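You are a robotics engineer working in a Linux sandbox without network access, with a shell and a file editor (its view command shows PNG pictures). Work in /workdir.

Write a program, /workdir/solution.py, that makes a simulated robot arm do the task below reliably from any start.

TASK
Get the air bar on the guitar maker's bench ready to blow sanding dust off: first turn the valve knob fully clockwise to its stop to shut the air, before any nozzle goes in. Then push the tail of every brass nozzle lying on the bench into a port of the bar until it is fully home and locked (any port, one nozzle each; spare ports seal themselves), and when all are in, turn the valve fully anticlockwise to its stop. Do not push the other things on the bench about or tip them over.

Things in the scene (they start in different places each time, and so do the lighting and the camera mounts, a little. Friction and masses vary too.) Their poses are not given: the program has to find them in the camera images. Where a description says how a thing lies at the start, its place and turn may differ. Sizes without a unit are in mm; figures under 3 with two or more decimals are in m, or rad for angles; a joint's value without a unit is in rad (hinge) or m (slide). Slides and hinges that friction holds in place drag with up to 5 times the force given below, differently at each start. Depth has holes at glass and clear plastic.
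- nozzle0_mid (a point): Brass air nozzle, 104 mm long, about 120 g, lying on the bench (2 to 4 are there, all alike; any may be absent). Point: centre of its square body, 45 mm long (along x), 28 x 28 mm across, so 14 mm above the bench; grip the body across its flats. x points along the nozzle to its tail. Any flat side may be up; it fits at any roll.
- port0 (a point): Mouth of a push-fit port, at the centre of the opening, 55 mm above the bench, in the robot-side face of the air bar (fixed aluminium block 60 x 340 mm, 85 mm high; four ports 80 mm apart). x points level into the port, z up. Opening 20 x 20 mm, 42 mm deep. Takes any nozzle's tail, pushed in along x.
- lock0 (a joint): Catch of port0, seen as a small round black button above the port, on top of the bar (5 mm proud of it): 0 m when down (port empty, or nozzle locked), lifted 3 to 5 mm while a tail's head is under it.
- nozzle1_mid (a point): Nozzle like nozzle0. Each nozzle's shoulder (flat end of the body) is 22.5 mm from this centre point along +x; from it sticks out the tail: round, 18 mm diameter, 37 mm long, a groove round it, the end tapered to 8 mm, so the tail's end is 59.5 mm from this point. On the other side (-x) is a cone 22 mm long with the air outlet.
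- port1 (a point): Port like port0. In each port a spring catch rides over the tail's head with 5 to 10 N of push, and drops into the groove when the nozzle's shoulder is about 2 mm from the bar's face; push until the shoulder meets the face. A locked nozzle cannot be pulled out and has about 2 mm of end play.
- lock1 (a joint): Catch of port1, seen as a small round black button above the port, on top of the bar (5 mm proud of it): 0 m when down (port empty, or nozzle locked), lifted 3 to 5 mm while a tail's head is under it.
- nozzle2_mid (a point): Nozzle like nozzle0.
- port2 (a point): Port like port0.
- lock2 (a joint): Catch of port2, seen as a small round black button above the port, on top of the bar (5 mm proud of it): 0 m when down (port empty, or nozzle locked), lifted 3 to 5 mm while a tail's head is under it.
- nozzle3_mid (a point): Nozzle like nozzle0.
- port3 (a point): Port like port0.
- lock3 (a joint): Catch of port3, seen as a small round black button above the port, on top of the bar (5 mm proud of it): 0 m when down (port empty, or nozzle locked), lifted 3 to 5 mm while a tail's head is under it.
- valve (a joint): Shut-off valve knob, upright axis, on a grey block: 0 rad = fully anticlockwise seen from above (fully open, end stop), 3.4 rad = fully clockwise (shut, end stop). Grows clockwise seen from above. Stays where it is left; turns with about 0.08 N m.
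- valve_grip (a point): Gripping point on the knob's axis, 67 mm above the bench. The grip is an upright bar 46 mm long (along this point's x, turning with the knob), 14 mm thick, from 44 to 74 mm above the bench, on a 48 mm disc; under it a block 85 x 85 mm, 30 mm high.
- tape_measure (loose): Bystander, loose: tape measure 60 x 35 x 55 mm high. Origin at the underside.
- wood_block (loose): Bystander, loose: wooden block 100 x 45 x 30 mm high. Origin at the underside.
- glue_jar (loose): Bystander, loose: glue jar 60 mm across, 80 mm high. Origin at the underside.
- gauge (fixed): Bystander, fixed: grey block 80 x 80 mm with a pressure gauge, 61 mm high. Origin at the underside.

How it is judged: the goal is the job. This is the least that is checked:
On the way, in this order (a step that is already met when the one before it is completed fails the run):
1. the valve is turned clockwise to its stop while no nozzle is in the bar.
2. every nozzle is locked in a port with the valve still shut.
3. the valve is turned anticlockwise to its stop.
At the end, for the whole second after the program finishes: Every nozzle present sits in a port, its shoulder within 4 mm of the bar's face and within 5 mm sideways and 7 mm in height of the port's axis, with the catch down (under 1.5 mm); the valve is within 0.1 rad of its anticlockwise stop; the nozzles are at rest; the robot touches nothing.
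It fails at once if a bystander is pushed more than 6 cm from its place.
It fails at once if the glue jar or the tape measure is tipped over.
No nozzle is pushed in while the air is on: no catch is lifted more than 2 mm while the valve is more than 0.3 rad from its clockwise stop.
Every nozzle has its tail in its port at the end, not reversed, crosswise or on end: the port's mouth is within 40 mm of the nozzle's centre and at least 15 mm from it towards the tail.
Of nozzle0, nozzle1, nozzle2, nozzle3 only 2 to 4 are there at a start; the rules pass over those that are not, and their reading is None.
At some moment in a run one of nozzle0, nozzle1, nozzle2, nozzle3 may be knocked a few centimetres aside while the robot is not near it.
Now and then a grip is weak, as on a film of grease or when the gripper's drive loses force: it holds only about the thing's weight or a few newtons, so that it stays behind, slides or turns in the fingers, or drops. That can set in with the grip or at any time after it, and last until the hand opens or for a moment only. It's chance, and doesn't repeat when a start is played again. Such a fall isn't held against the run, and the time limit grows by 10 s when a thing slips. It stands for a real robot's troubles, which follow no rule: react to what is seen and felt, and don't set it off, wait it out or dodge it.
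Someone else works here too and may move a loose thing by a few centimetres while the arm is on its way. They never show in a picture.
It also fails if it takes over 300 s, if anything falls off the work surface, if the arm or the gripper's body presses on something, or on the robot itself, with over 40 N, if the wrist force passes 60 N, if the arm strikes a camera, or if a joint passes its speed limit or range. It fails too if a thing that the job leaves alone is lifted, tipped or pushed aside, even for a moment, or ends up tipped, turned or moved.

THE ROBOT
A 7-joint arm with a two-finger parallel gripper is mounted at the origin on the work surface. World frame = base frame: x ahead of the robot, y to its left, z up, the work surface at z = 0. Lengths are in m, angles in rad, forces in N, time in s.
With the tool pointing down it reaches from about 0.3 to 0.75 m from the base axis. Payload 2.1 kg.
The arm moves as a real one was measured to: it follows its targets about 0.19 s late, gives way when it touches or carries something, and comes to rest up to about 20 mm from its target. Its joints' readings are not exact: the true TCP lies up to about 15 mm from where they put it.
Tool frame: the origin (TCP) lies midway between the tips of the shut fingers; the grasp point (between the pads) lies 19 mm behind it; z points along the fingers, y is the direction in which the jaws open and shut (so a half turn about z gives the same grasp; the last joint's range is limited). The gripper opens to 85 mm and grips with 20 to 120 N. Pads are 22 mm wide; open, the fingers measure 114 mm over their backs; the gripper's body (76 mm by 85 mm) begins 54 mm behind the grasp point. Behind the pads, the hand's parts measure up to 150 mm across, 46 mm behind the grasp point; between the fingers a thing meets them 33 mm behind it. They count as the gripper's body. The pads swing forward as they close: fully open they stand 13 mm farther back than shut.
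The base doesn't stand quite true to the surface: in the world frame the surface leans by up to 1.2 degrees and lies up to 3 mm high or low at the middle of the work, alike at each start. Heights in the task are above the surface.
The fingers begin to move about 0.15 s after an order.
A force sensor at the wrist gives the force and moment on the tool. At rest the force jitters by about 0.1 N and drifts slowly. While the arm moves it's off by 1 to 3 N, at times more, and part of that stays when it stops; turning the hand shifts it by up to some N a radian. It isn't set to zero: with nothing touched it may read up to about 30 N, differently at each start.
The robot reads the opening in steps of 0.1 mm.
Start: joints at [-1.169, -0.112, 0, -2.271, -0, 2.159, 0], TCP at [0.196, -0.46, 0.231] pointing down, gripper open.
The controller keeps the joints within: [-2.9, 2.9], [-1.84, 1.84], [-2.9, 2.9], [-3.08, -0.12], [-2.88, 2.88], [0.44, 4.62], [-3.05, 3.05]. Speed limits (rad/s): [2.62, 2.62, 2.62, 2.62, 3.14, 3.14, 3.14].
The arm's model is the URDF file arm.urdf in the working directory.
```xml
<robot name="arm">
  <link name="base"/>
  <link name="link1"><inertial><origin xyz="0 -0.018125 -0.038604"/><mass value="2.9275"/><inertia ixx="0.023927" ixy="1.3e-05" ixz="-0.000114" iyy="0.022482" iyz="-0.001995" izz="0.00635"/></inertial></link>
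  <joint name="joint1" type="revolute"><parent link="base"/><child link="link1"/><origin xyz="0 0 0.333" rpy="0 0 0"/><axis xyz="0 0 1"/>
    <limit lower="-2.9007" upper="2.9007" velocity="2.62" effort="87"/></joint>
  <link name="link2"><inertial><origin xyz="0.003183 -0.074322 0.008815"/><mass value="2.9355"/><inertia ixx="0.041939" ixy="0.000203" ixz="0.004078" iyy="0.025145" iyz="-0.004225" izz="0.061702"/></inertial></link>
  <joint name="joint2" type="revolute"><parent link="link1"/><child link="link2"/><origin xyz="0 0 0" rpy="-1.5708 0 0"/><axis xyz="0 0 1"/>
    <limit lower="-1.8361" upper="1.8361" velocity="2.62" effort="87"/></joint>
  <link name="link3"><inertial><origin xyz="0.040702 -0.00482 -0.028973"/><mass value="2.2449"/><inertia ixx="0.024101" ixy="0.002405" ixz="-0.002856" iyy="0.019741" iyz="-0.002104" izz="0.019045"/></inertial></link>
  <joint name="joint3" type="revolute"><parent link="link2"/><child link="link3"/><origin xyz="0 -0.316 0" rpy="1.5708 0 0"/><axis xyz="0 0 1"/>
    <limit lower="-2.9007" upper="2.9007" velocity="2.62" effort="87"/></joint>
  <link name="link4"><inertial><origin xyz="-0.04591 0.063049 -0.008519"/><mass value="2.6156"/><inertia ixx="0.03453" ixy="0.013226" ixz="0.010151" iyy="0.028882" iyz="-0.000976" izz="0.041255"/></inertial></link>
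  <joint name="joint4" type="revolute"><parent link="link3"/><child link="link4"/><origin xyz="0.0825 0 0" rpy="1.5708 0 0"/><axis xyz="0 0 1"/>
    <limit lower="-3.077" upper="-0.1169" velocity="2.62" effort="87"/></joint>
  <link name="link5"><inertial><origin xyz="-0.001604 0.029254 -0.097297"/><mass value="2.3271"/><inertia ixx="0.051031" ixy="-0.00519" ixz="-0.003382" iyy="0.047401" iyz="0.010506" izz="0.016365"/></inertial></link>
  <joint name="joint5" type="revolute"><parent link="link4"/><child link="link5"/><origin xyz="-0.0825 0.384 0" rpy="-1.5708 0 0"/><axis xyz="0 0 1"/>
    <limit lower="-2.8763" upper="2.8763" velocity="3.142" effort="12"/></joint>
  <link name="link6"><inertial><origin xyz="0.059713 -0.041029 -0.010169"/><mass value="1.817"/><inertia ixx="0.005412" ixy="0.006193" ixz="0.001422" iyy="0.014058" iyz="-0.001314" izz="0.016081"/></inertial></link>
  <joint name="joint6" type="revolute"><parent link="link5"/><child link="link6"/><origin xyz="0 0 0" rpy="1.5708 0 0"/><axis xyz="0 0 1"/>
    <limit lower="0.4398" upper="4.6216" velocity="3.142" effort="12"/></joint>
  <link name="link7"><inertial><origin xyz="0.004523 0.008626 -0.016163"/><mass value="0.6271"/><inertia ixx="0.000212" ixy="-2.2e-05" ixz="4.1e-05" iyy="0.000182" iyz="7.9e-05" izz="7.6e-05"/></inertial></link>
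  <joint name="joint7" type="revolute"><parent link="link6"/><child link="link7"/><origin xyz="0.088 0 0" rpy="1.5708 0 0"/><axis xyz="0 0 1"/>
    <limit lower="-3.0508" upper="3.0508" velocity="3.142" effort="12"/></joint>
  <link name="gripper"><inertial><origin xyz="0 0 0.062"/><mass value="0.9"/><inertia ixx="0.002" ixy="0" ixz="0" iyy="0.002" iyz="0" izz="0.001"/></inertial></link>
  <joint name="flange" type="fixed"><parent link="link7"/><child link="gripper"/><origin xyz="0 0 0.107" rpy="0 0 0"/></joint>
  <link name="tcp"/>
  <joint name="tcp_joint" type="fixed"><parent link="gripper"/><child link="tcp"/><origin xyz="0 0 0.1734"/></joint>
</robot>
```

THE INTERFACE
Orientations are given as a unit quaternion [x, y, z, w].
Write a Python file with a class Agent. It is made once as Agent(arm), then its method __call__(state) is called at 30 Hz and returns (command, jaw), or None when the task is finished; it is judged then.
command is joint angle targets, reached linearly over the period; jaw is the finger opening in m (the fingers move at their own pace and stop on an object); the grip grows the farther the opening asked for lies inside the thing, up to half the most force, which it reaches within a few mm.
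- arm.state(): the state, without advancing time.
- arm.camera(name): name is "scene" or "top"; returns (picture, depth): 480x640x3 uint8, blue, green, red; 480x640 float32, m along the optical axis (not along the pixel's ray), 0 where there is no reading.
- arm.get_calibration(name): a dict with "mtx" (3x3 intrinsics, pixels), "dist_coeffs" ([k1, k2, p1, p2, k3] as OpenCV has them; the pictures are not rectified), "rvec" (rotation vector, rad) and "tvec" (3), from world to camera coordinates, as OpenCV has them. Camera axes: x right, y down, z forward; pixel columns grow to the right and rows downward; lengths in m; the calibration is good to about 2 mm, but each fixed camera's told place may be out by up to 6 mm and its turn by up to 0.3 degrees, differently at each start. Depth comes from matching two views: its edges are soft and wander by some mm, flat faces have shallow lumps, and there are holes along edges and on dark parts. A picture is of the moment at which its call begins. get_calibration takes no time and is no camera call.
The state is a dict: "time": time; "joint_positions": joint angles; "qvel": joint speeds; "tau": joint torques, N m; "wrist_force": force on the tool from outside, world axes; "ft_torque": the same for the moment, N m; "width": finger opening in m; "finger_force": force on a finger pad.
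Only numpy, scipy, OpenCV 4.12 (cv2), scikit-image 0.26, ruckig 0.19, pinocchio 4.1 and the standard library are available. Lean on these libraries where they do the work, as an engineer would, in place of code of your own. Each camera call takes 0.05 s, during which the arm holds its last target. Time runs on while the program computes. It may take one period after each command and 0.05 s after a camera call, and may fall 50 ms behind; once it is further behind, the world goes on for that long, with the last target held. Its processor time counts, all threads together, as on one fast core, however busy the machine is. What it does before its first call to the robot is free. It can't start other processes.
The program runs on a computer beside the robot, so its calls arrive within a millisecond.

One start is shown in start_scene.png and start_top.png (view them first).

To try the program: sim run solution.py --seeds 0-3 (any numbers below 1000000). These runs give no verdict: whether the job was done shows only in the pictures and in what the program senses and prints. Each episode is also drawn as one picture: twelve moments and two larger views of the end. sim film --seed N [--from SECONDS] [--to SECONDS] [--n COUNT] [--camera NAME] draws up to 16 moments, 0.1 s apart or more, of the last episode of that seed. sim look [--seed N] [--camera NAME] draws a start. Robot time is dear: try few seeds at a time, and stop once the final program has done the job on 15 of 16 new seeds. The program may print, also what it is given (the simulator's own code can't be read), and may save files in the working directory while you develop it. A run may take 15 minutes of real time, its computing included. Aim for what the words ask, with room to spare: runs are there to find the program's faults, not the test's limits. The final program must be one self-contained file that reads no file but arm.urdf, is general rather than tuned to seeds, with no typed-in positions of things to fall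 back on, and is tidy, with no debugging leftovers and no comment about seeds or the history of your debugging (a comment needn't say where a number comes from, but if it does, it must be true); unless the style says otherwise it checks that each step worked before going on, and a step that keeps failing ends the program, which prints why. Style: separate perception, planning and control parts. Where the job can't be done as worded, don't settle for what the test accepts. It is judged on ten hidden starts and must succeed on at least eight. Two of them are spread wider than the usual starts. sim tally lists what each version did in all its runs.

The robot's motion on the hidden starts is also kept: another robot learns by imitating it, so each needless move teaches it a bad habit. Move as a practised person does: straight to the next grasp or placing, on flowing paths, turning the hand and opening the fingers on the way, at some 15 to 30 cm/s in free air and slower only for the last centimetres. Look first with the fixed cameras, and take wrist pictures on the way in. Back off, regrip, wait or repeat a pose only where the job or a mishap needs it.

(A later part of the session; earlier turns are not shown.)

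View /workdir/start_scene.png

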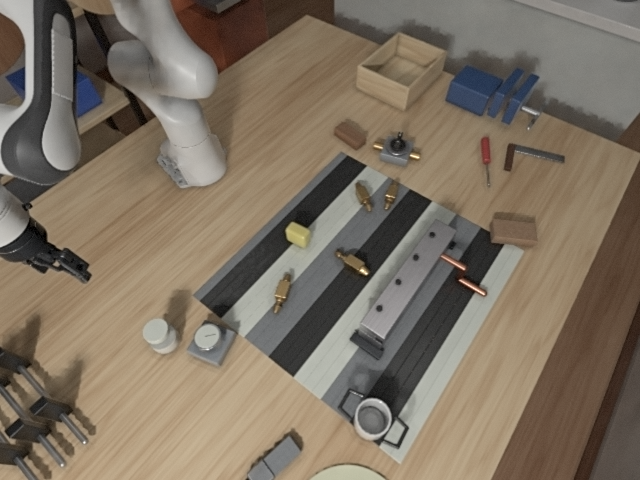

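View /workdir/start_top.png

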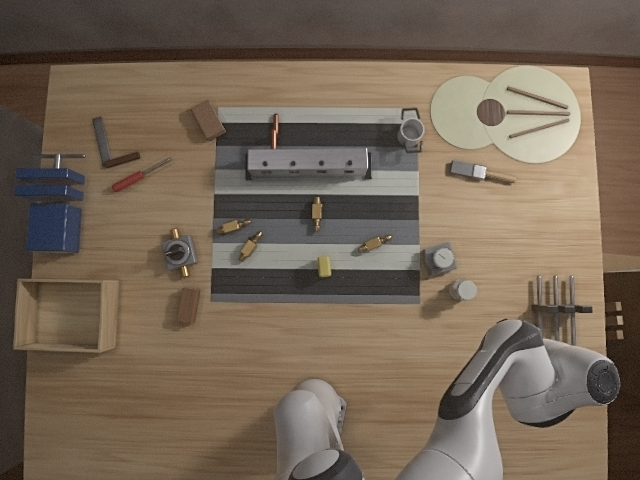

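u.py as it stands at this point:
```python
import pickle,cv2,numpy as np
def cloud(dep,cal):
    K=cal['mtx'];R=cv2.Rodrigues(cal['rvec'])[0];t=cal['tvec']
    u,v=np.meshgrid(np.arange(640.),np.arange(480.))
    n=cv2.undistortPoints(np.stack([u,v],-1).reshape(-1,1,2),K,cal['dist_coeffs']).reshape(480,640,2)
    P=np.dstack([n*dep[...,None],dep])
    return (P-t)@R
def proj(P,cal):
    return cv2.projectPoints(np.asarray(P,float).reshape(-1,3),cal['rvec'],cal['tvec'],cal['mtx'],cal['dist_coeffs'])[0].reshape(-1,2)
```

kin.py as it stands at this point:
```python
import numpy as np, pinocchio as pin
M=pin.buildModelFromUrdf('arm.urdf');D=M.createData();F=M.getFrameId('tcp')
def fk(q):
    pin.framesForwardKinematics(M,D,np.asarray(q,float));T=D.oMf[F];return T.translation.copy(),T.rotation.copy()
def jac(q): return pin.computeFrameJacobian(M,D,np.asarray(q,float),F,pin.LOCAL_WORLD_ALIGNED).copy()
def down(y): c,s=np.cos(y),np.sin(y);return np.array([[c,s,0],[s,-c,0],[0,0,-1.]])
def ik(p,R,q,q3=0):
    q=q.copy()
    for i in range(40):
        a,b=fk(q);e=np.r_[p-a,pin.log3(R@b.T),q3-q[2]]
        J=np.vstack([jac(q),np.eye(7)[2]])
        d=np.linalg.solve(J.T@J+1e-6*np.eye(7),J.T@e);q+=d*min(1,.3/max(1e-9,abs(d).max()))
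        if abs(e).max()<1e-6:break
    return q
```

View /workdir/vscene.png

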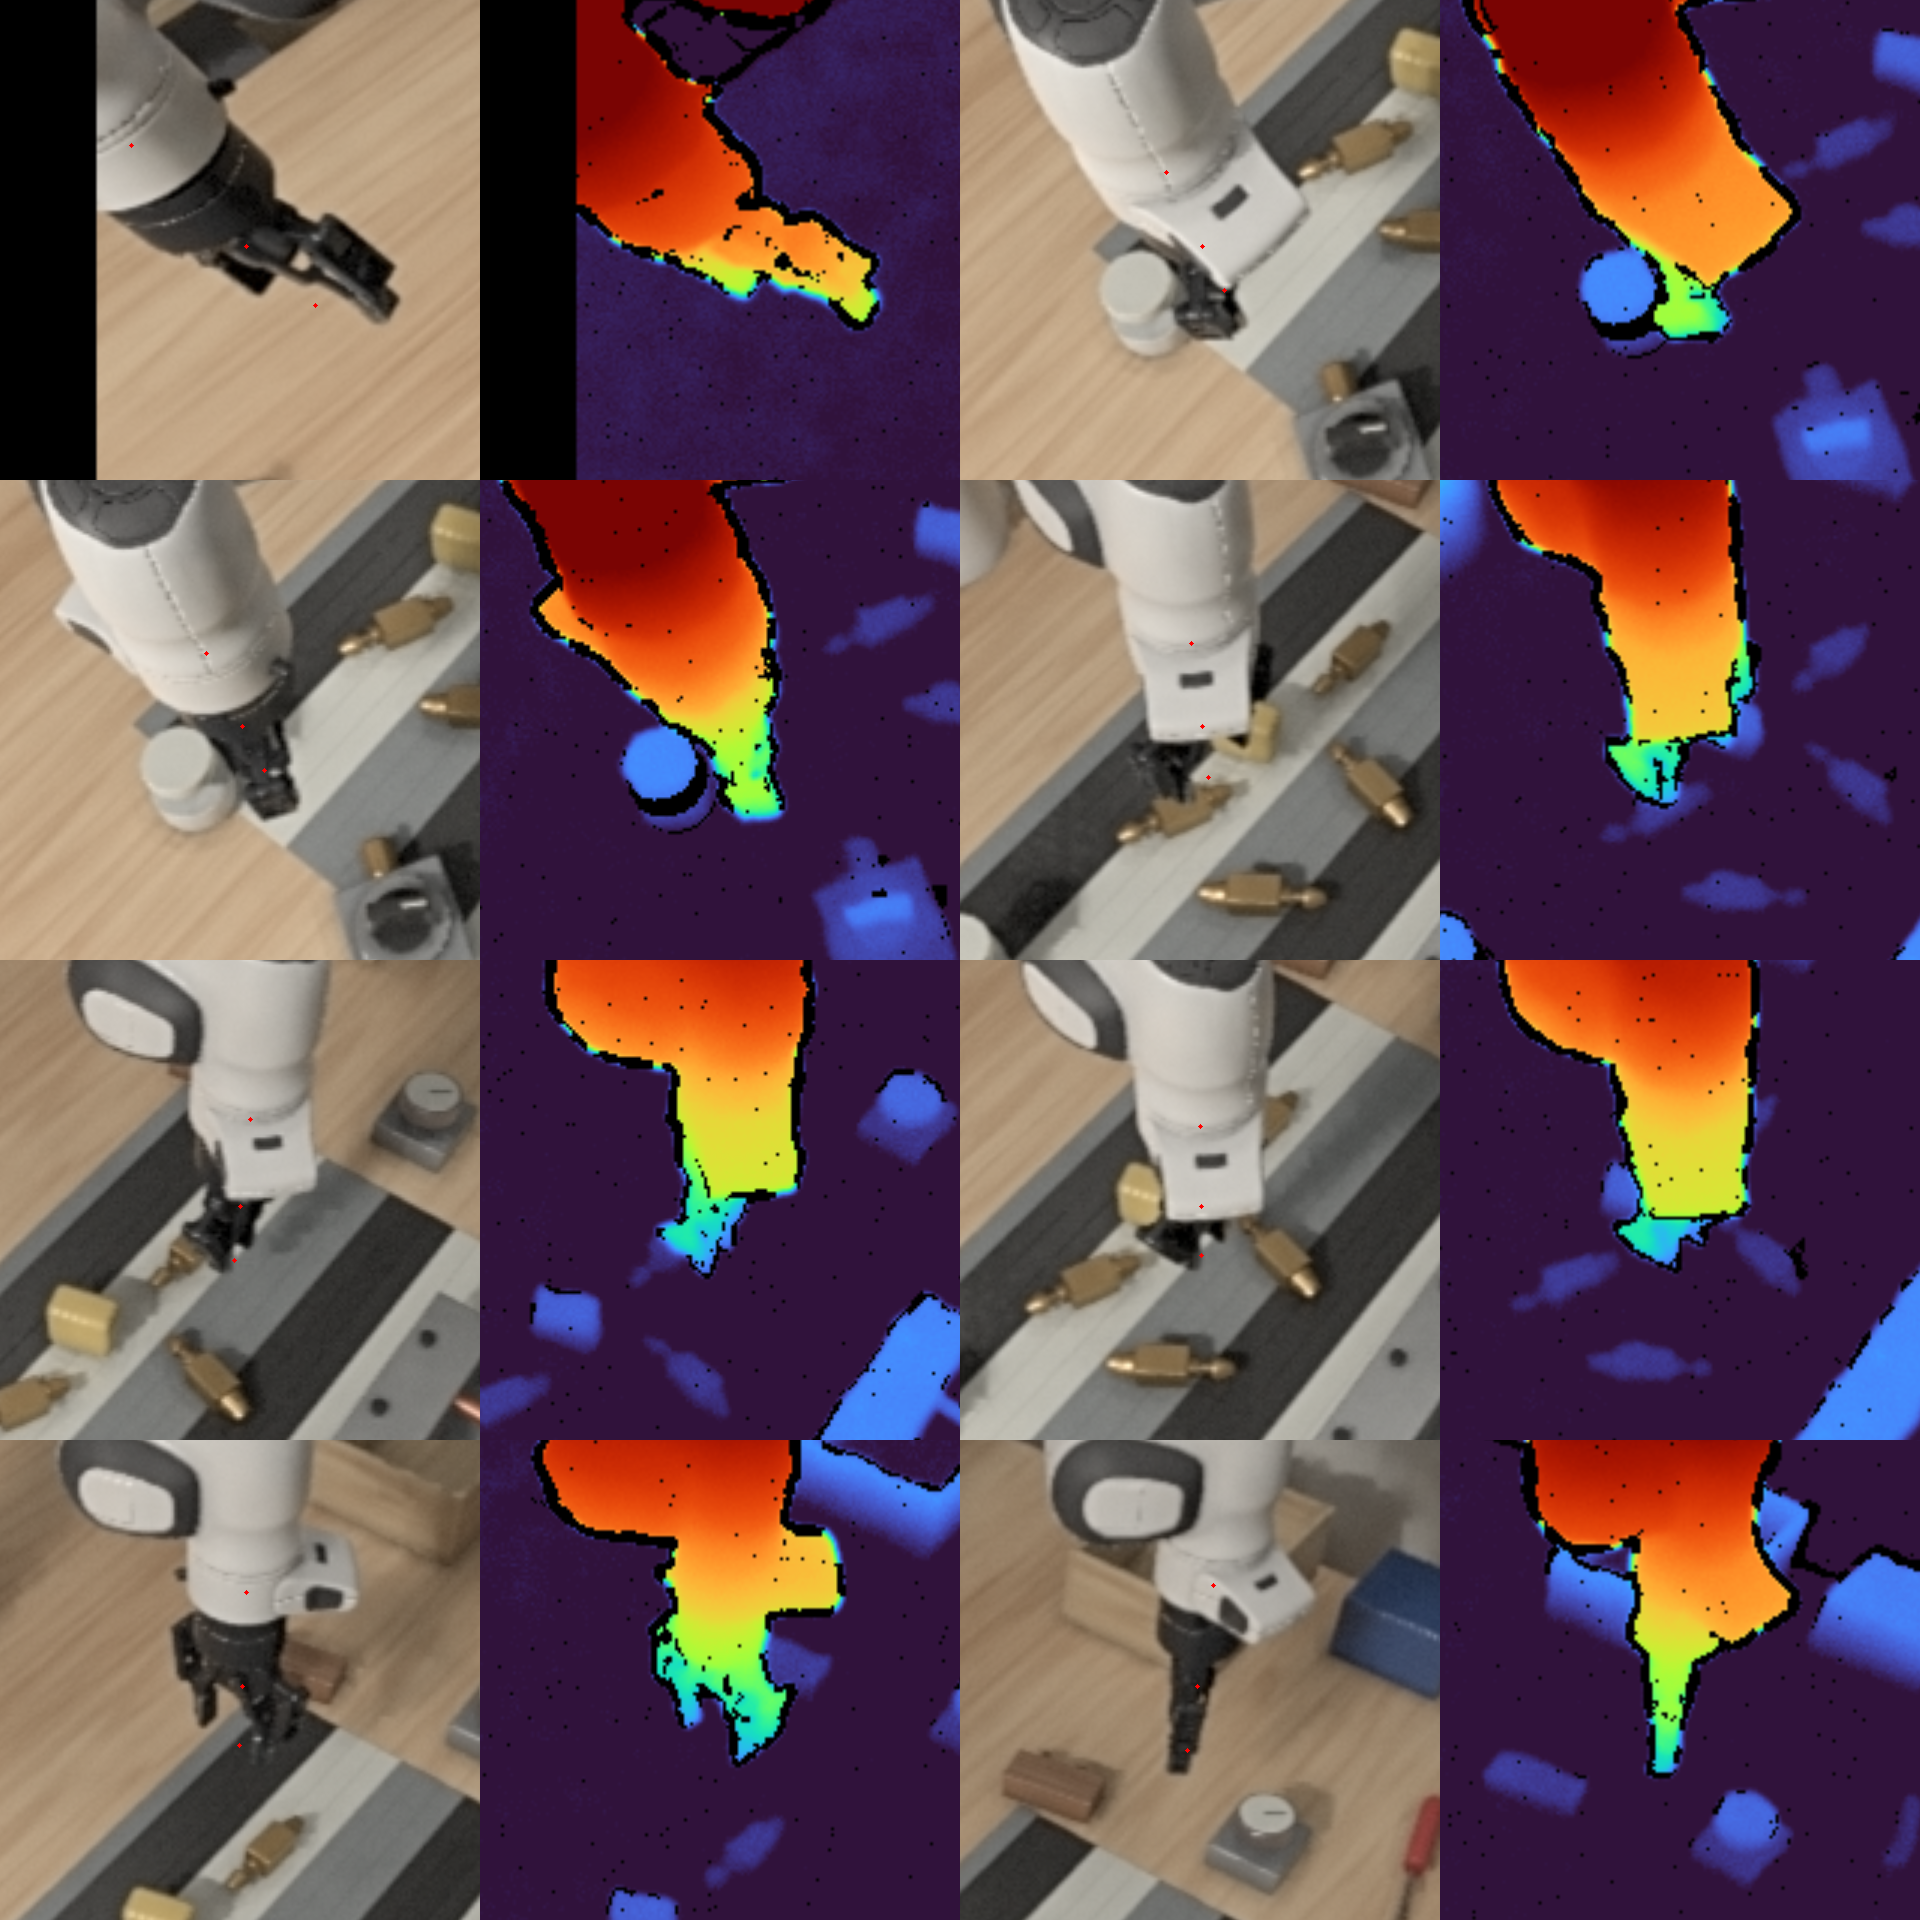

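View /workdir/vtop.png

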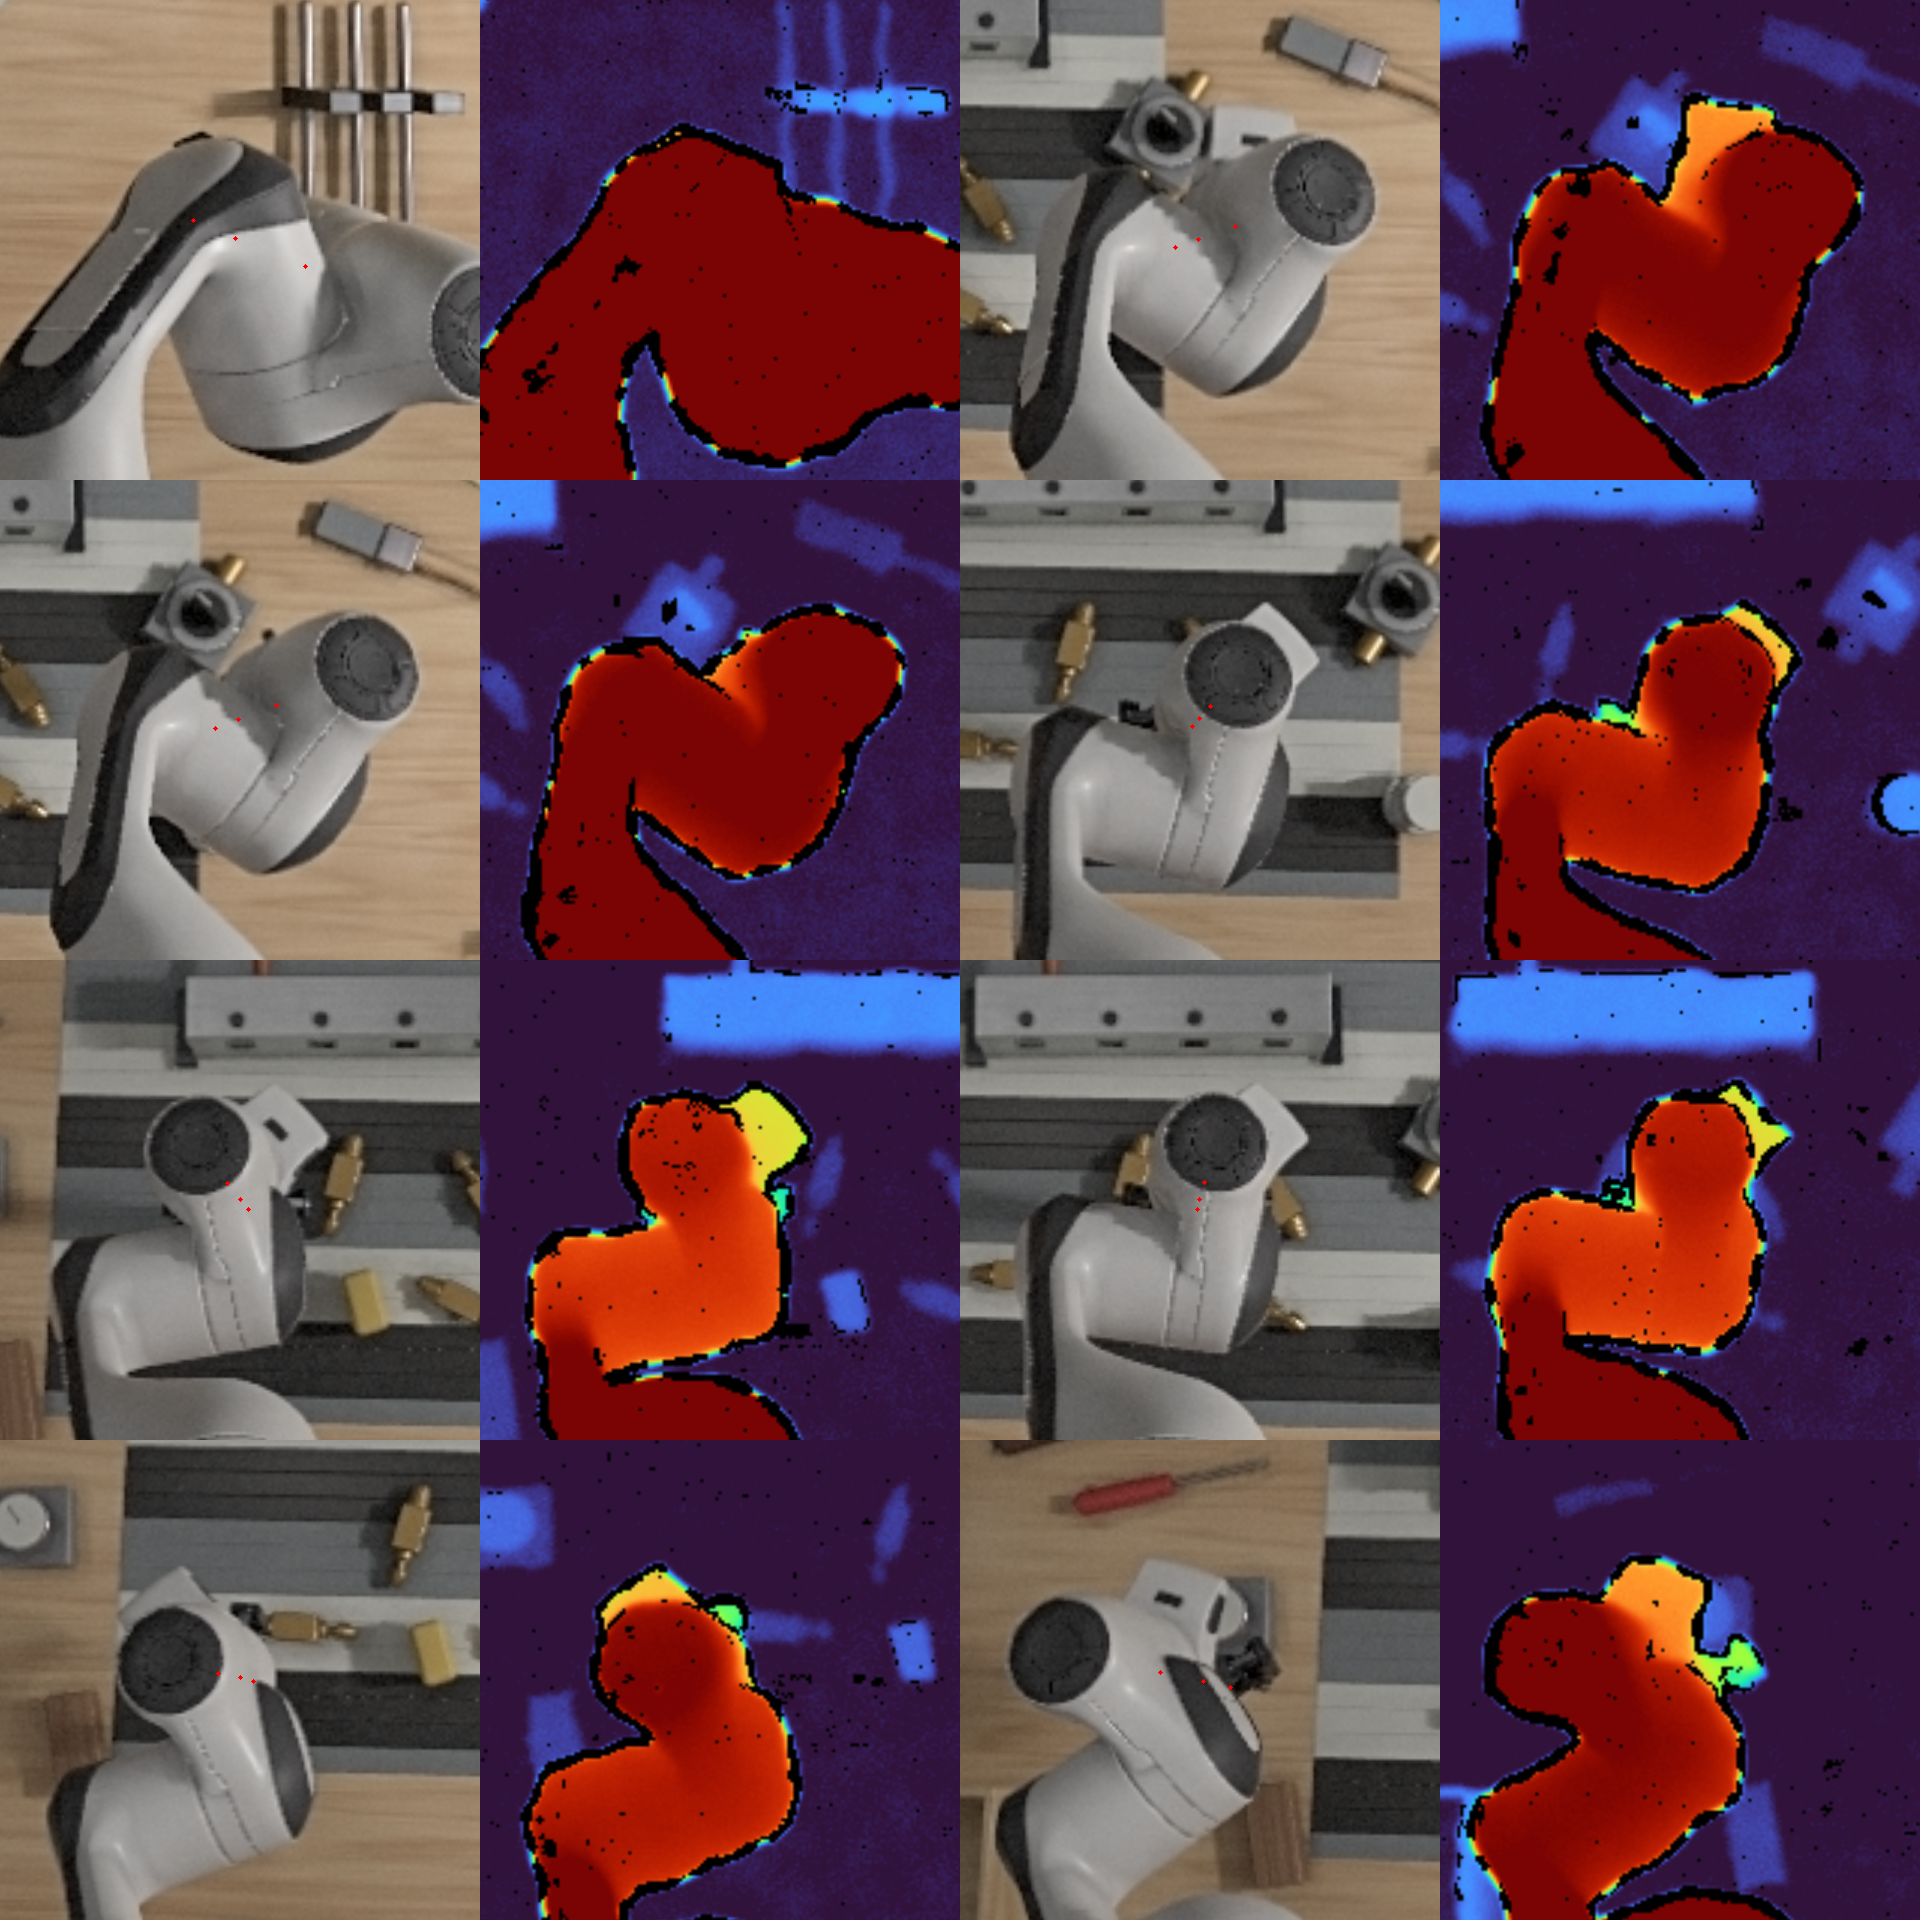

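```bash
cd /workdir; python3 -c "import matplotlib" ; cat > v3.py <<'E'
from u import *; from kin import *
log,pics,cal=pickle.load(open('data/ex1.pkl','rb'))
ims=[]
for st,*c in pics:
    p,R=fk(st['joint_positions']);img=np.zeros((900,240,3),'u1')
    for k in range(0,450,50): cv2.line(img,(0,899-2*k),(240,899-2*k),(60,60,60))
    for k in range(0,120,20): cv2.line(img,(2*k,0),(2*k,900),(60,60,60))
    for j,n in enumerate(('scene','top')):
        im,dep=c[j];L=(cloud(dep,cal[n])[dep>0]-p)@R
        r=np.hypot(L[:,0],L[:,1]);h=-L[:,2];m=(r<.119)&(h>0)&(h<.449)
        img[(899-h[m]*2000).astype(int),(r[m]*2000).astype(int)]=[(0,255,255),(255,128,0)][j]
    ims.append(img)
cv2.imwrite('v.png',np.hstack(ims))
E
python3 v3.py
```

View /workdir/v.png

```text
Traceback (most recent call last):
  File "<string>", line 1, in <module>
    import matplotlib
ModuleNotFoundError: No module named 'matplotlib'
```

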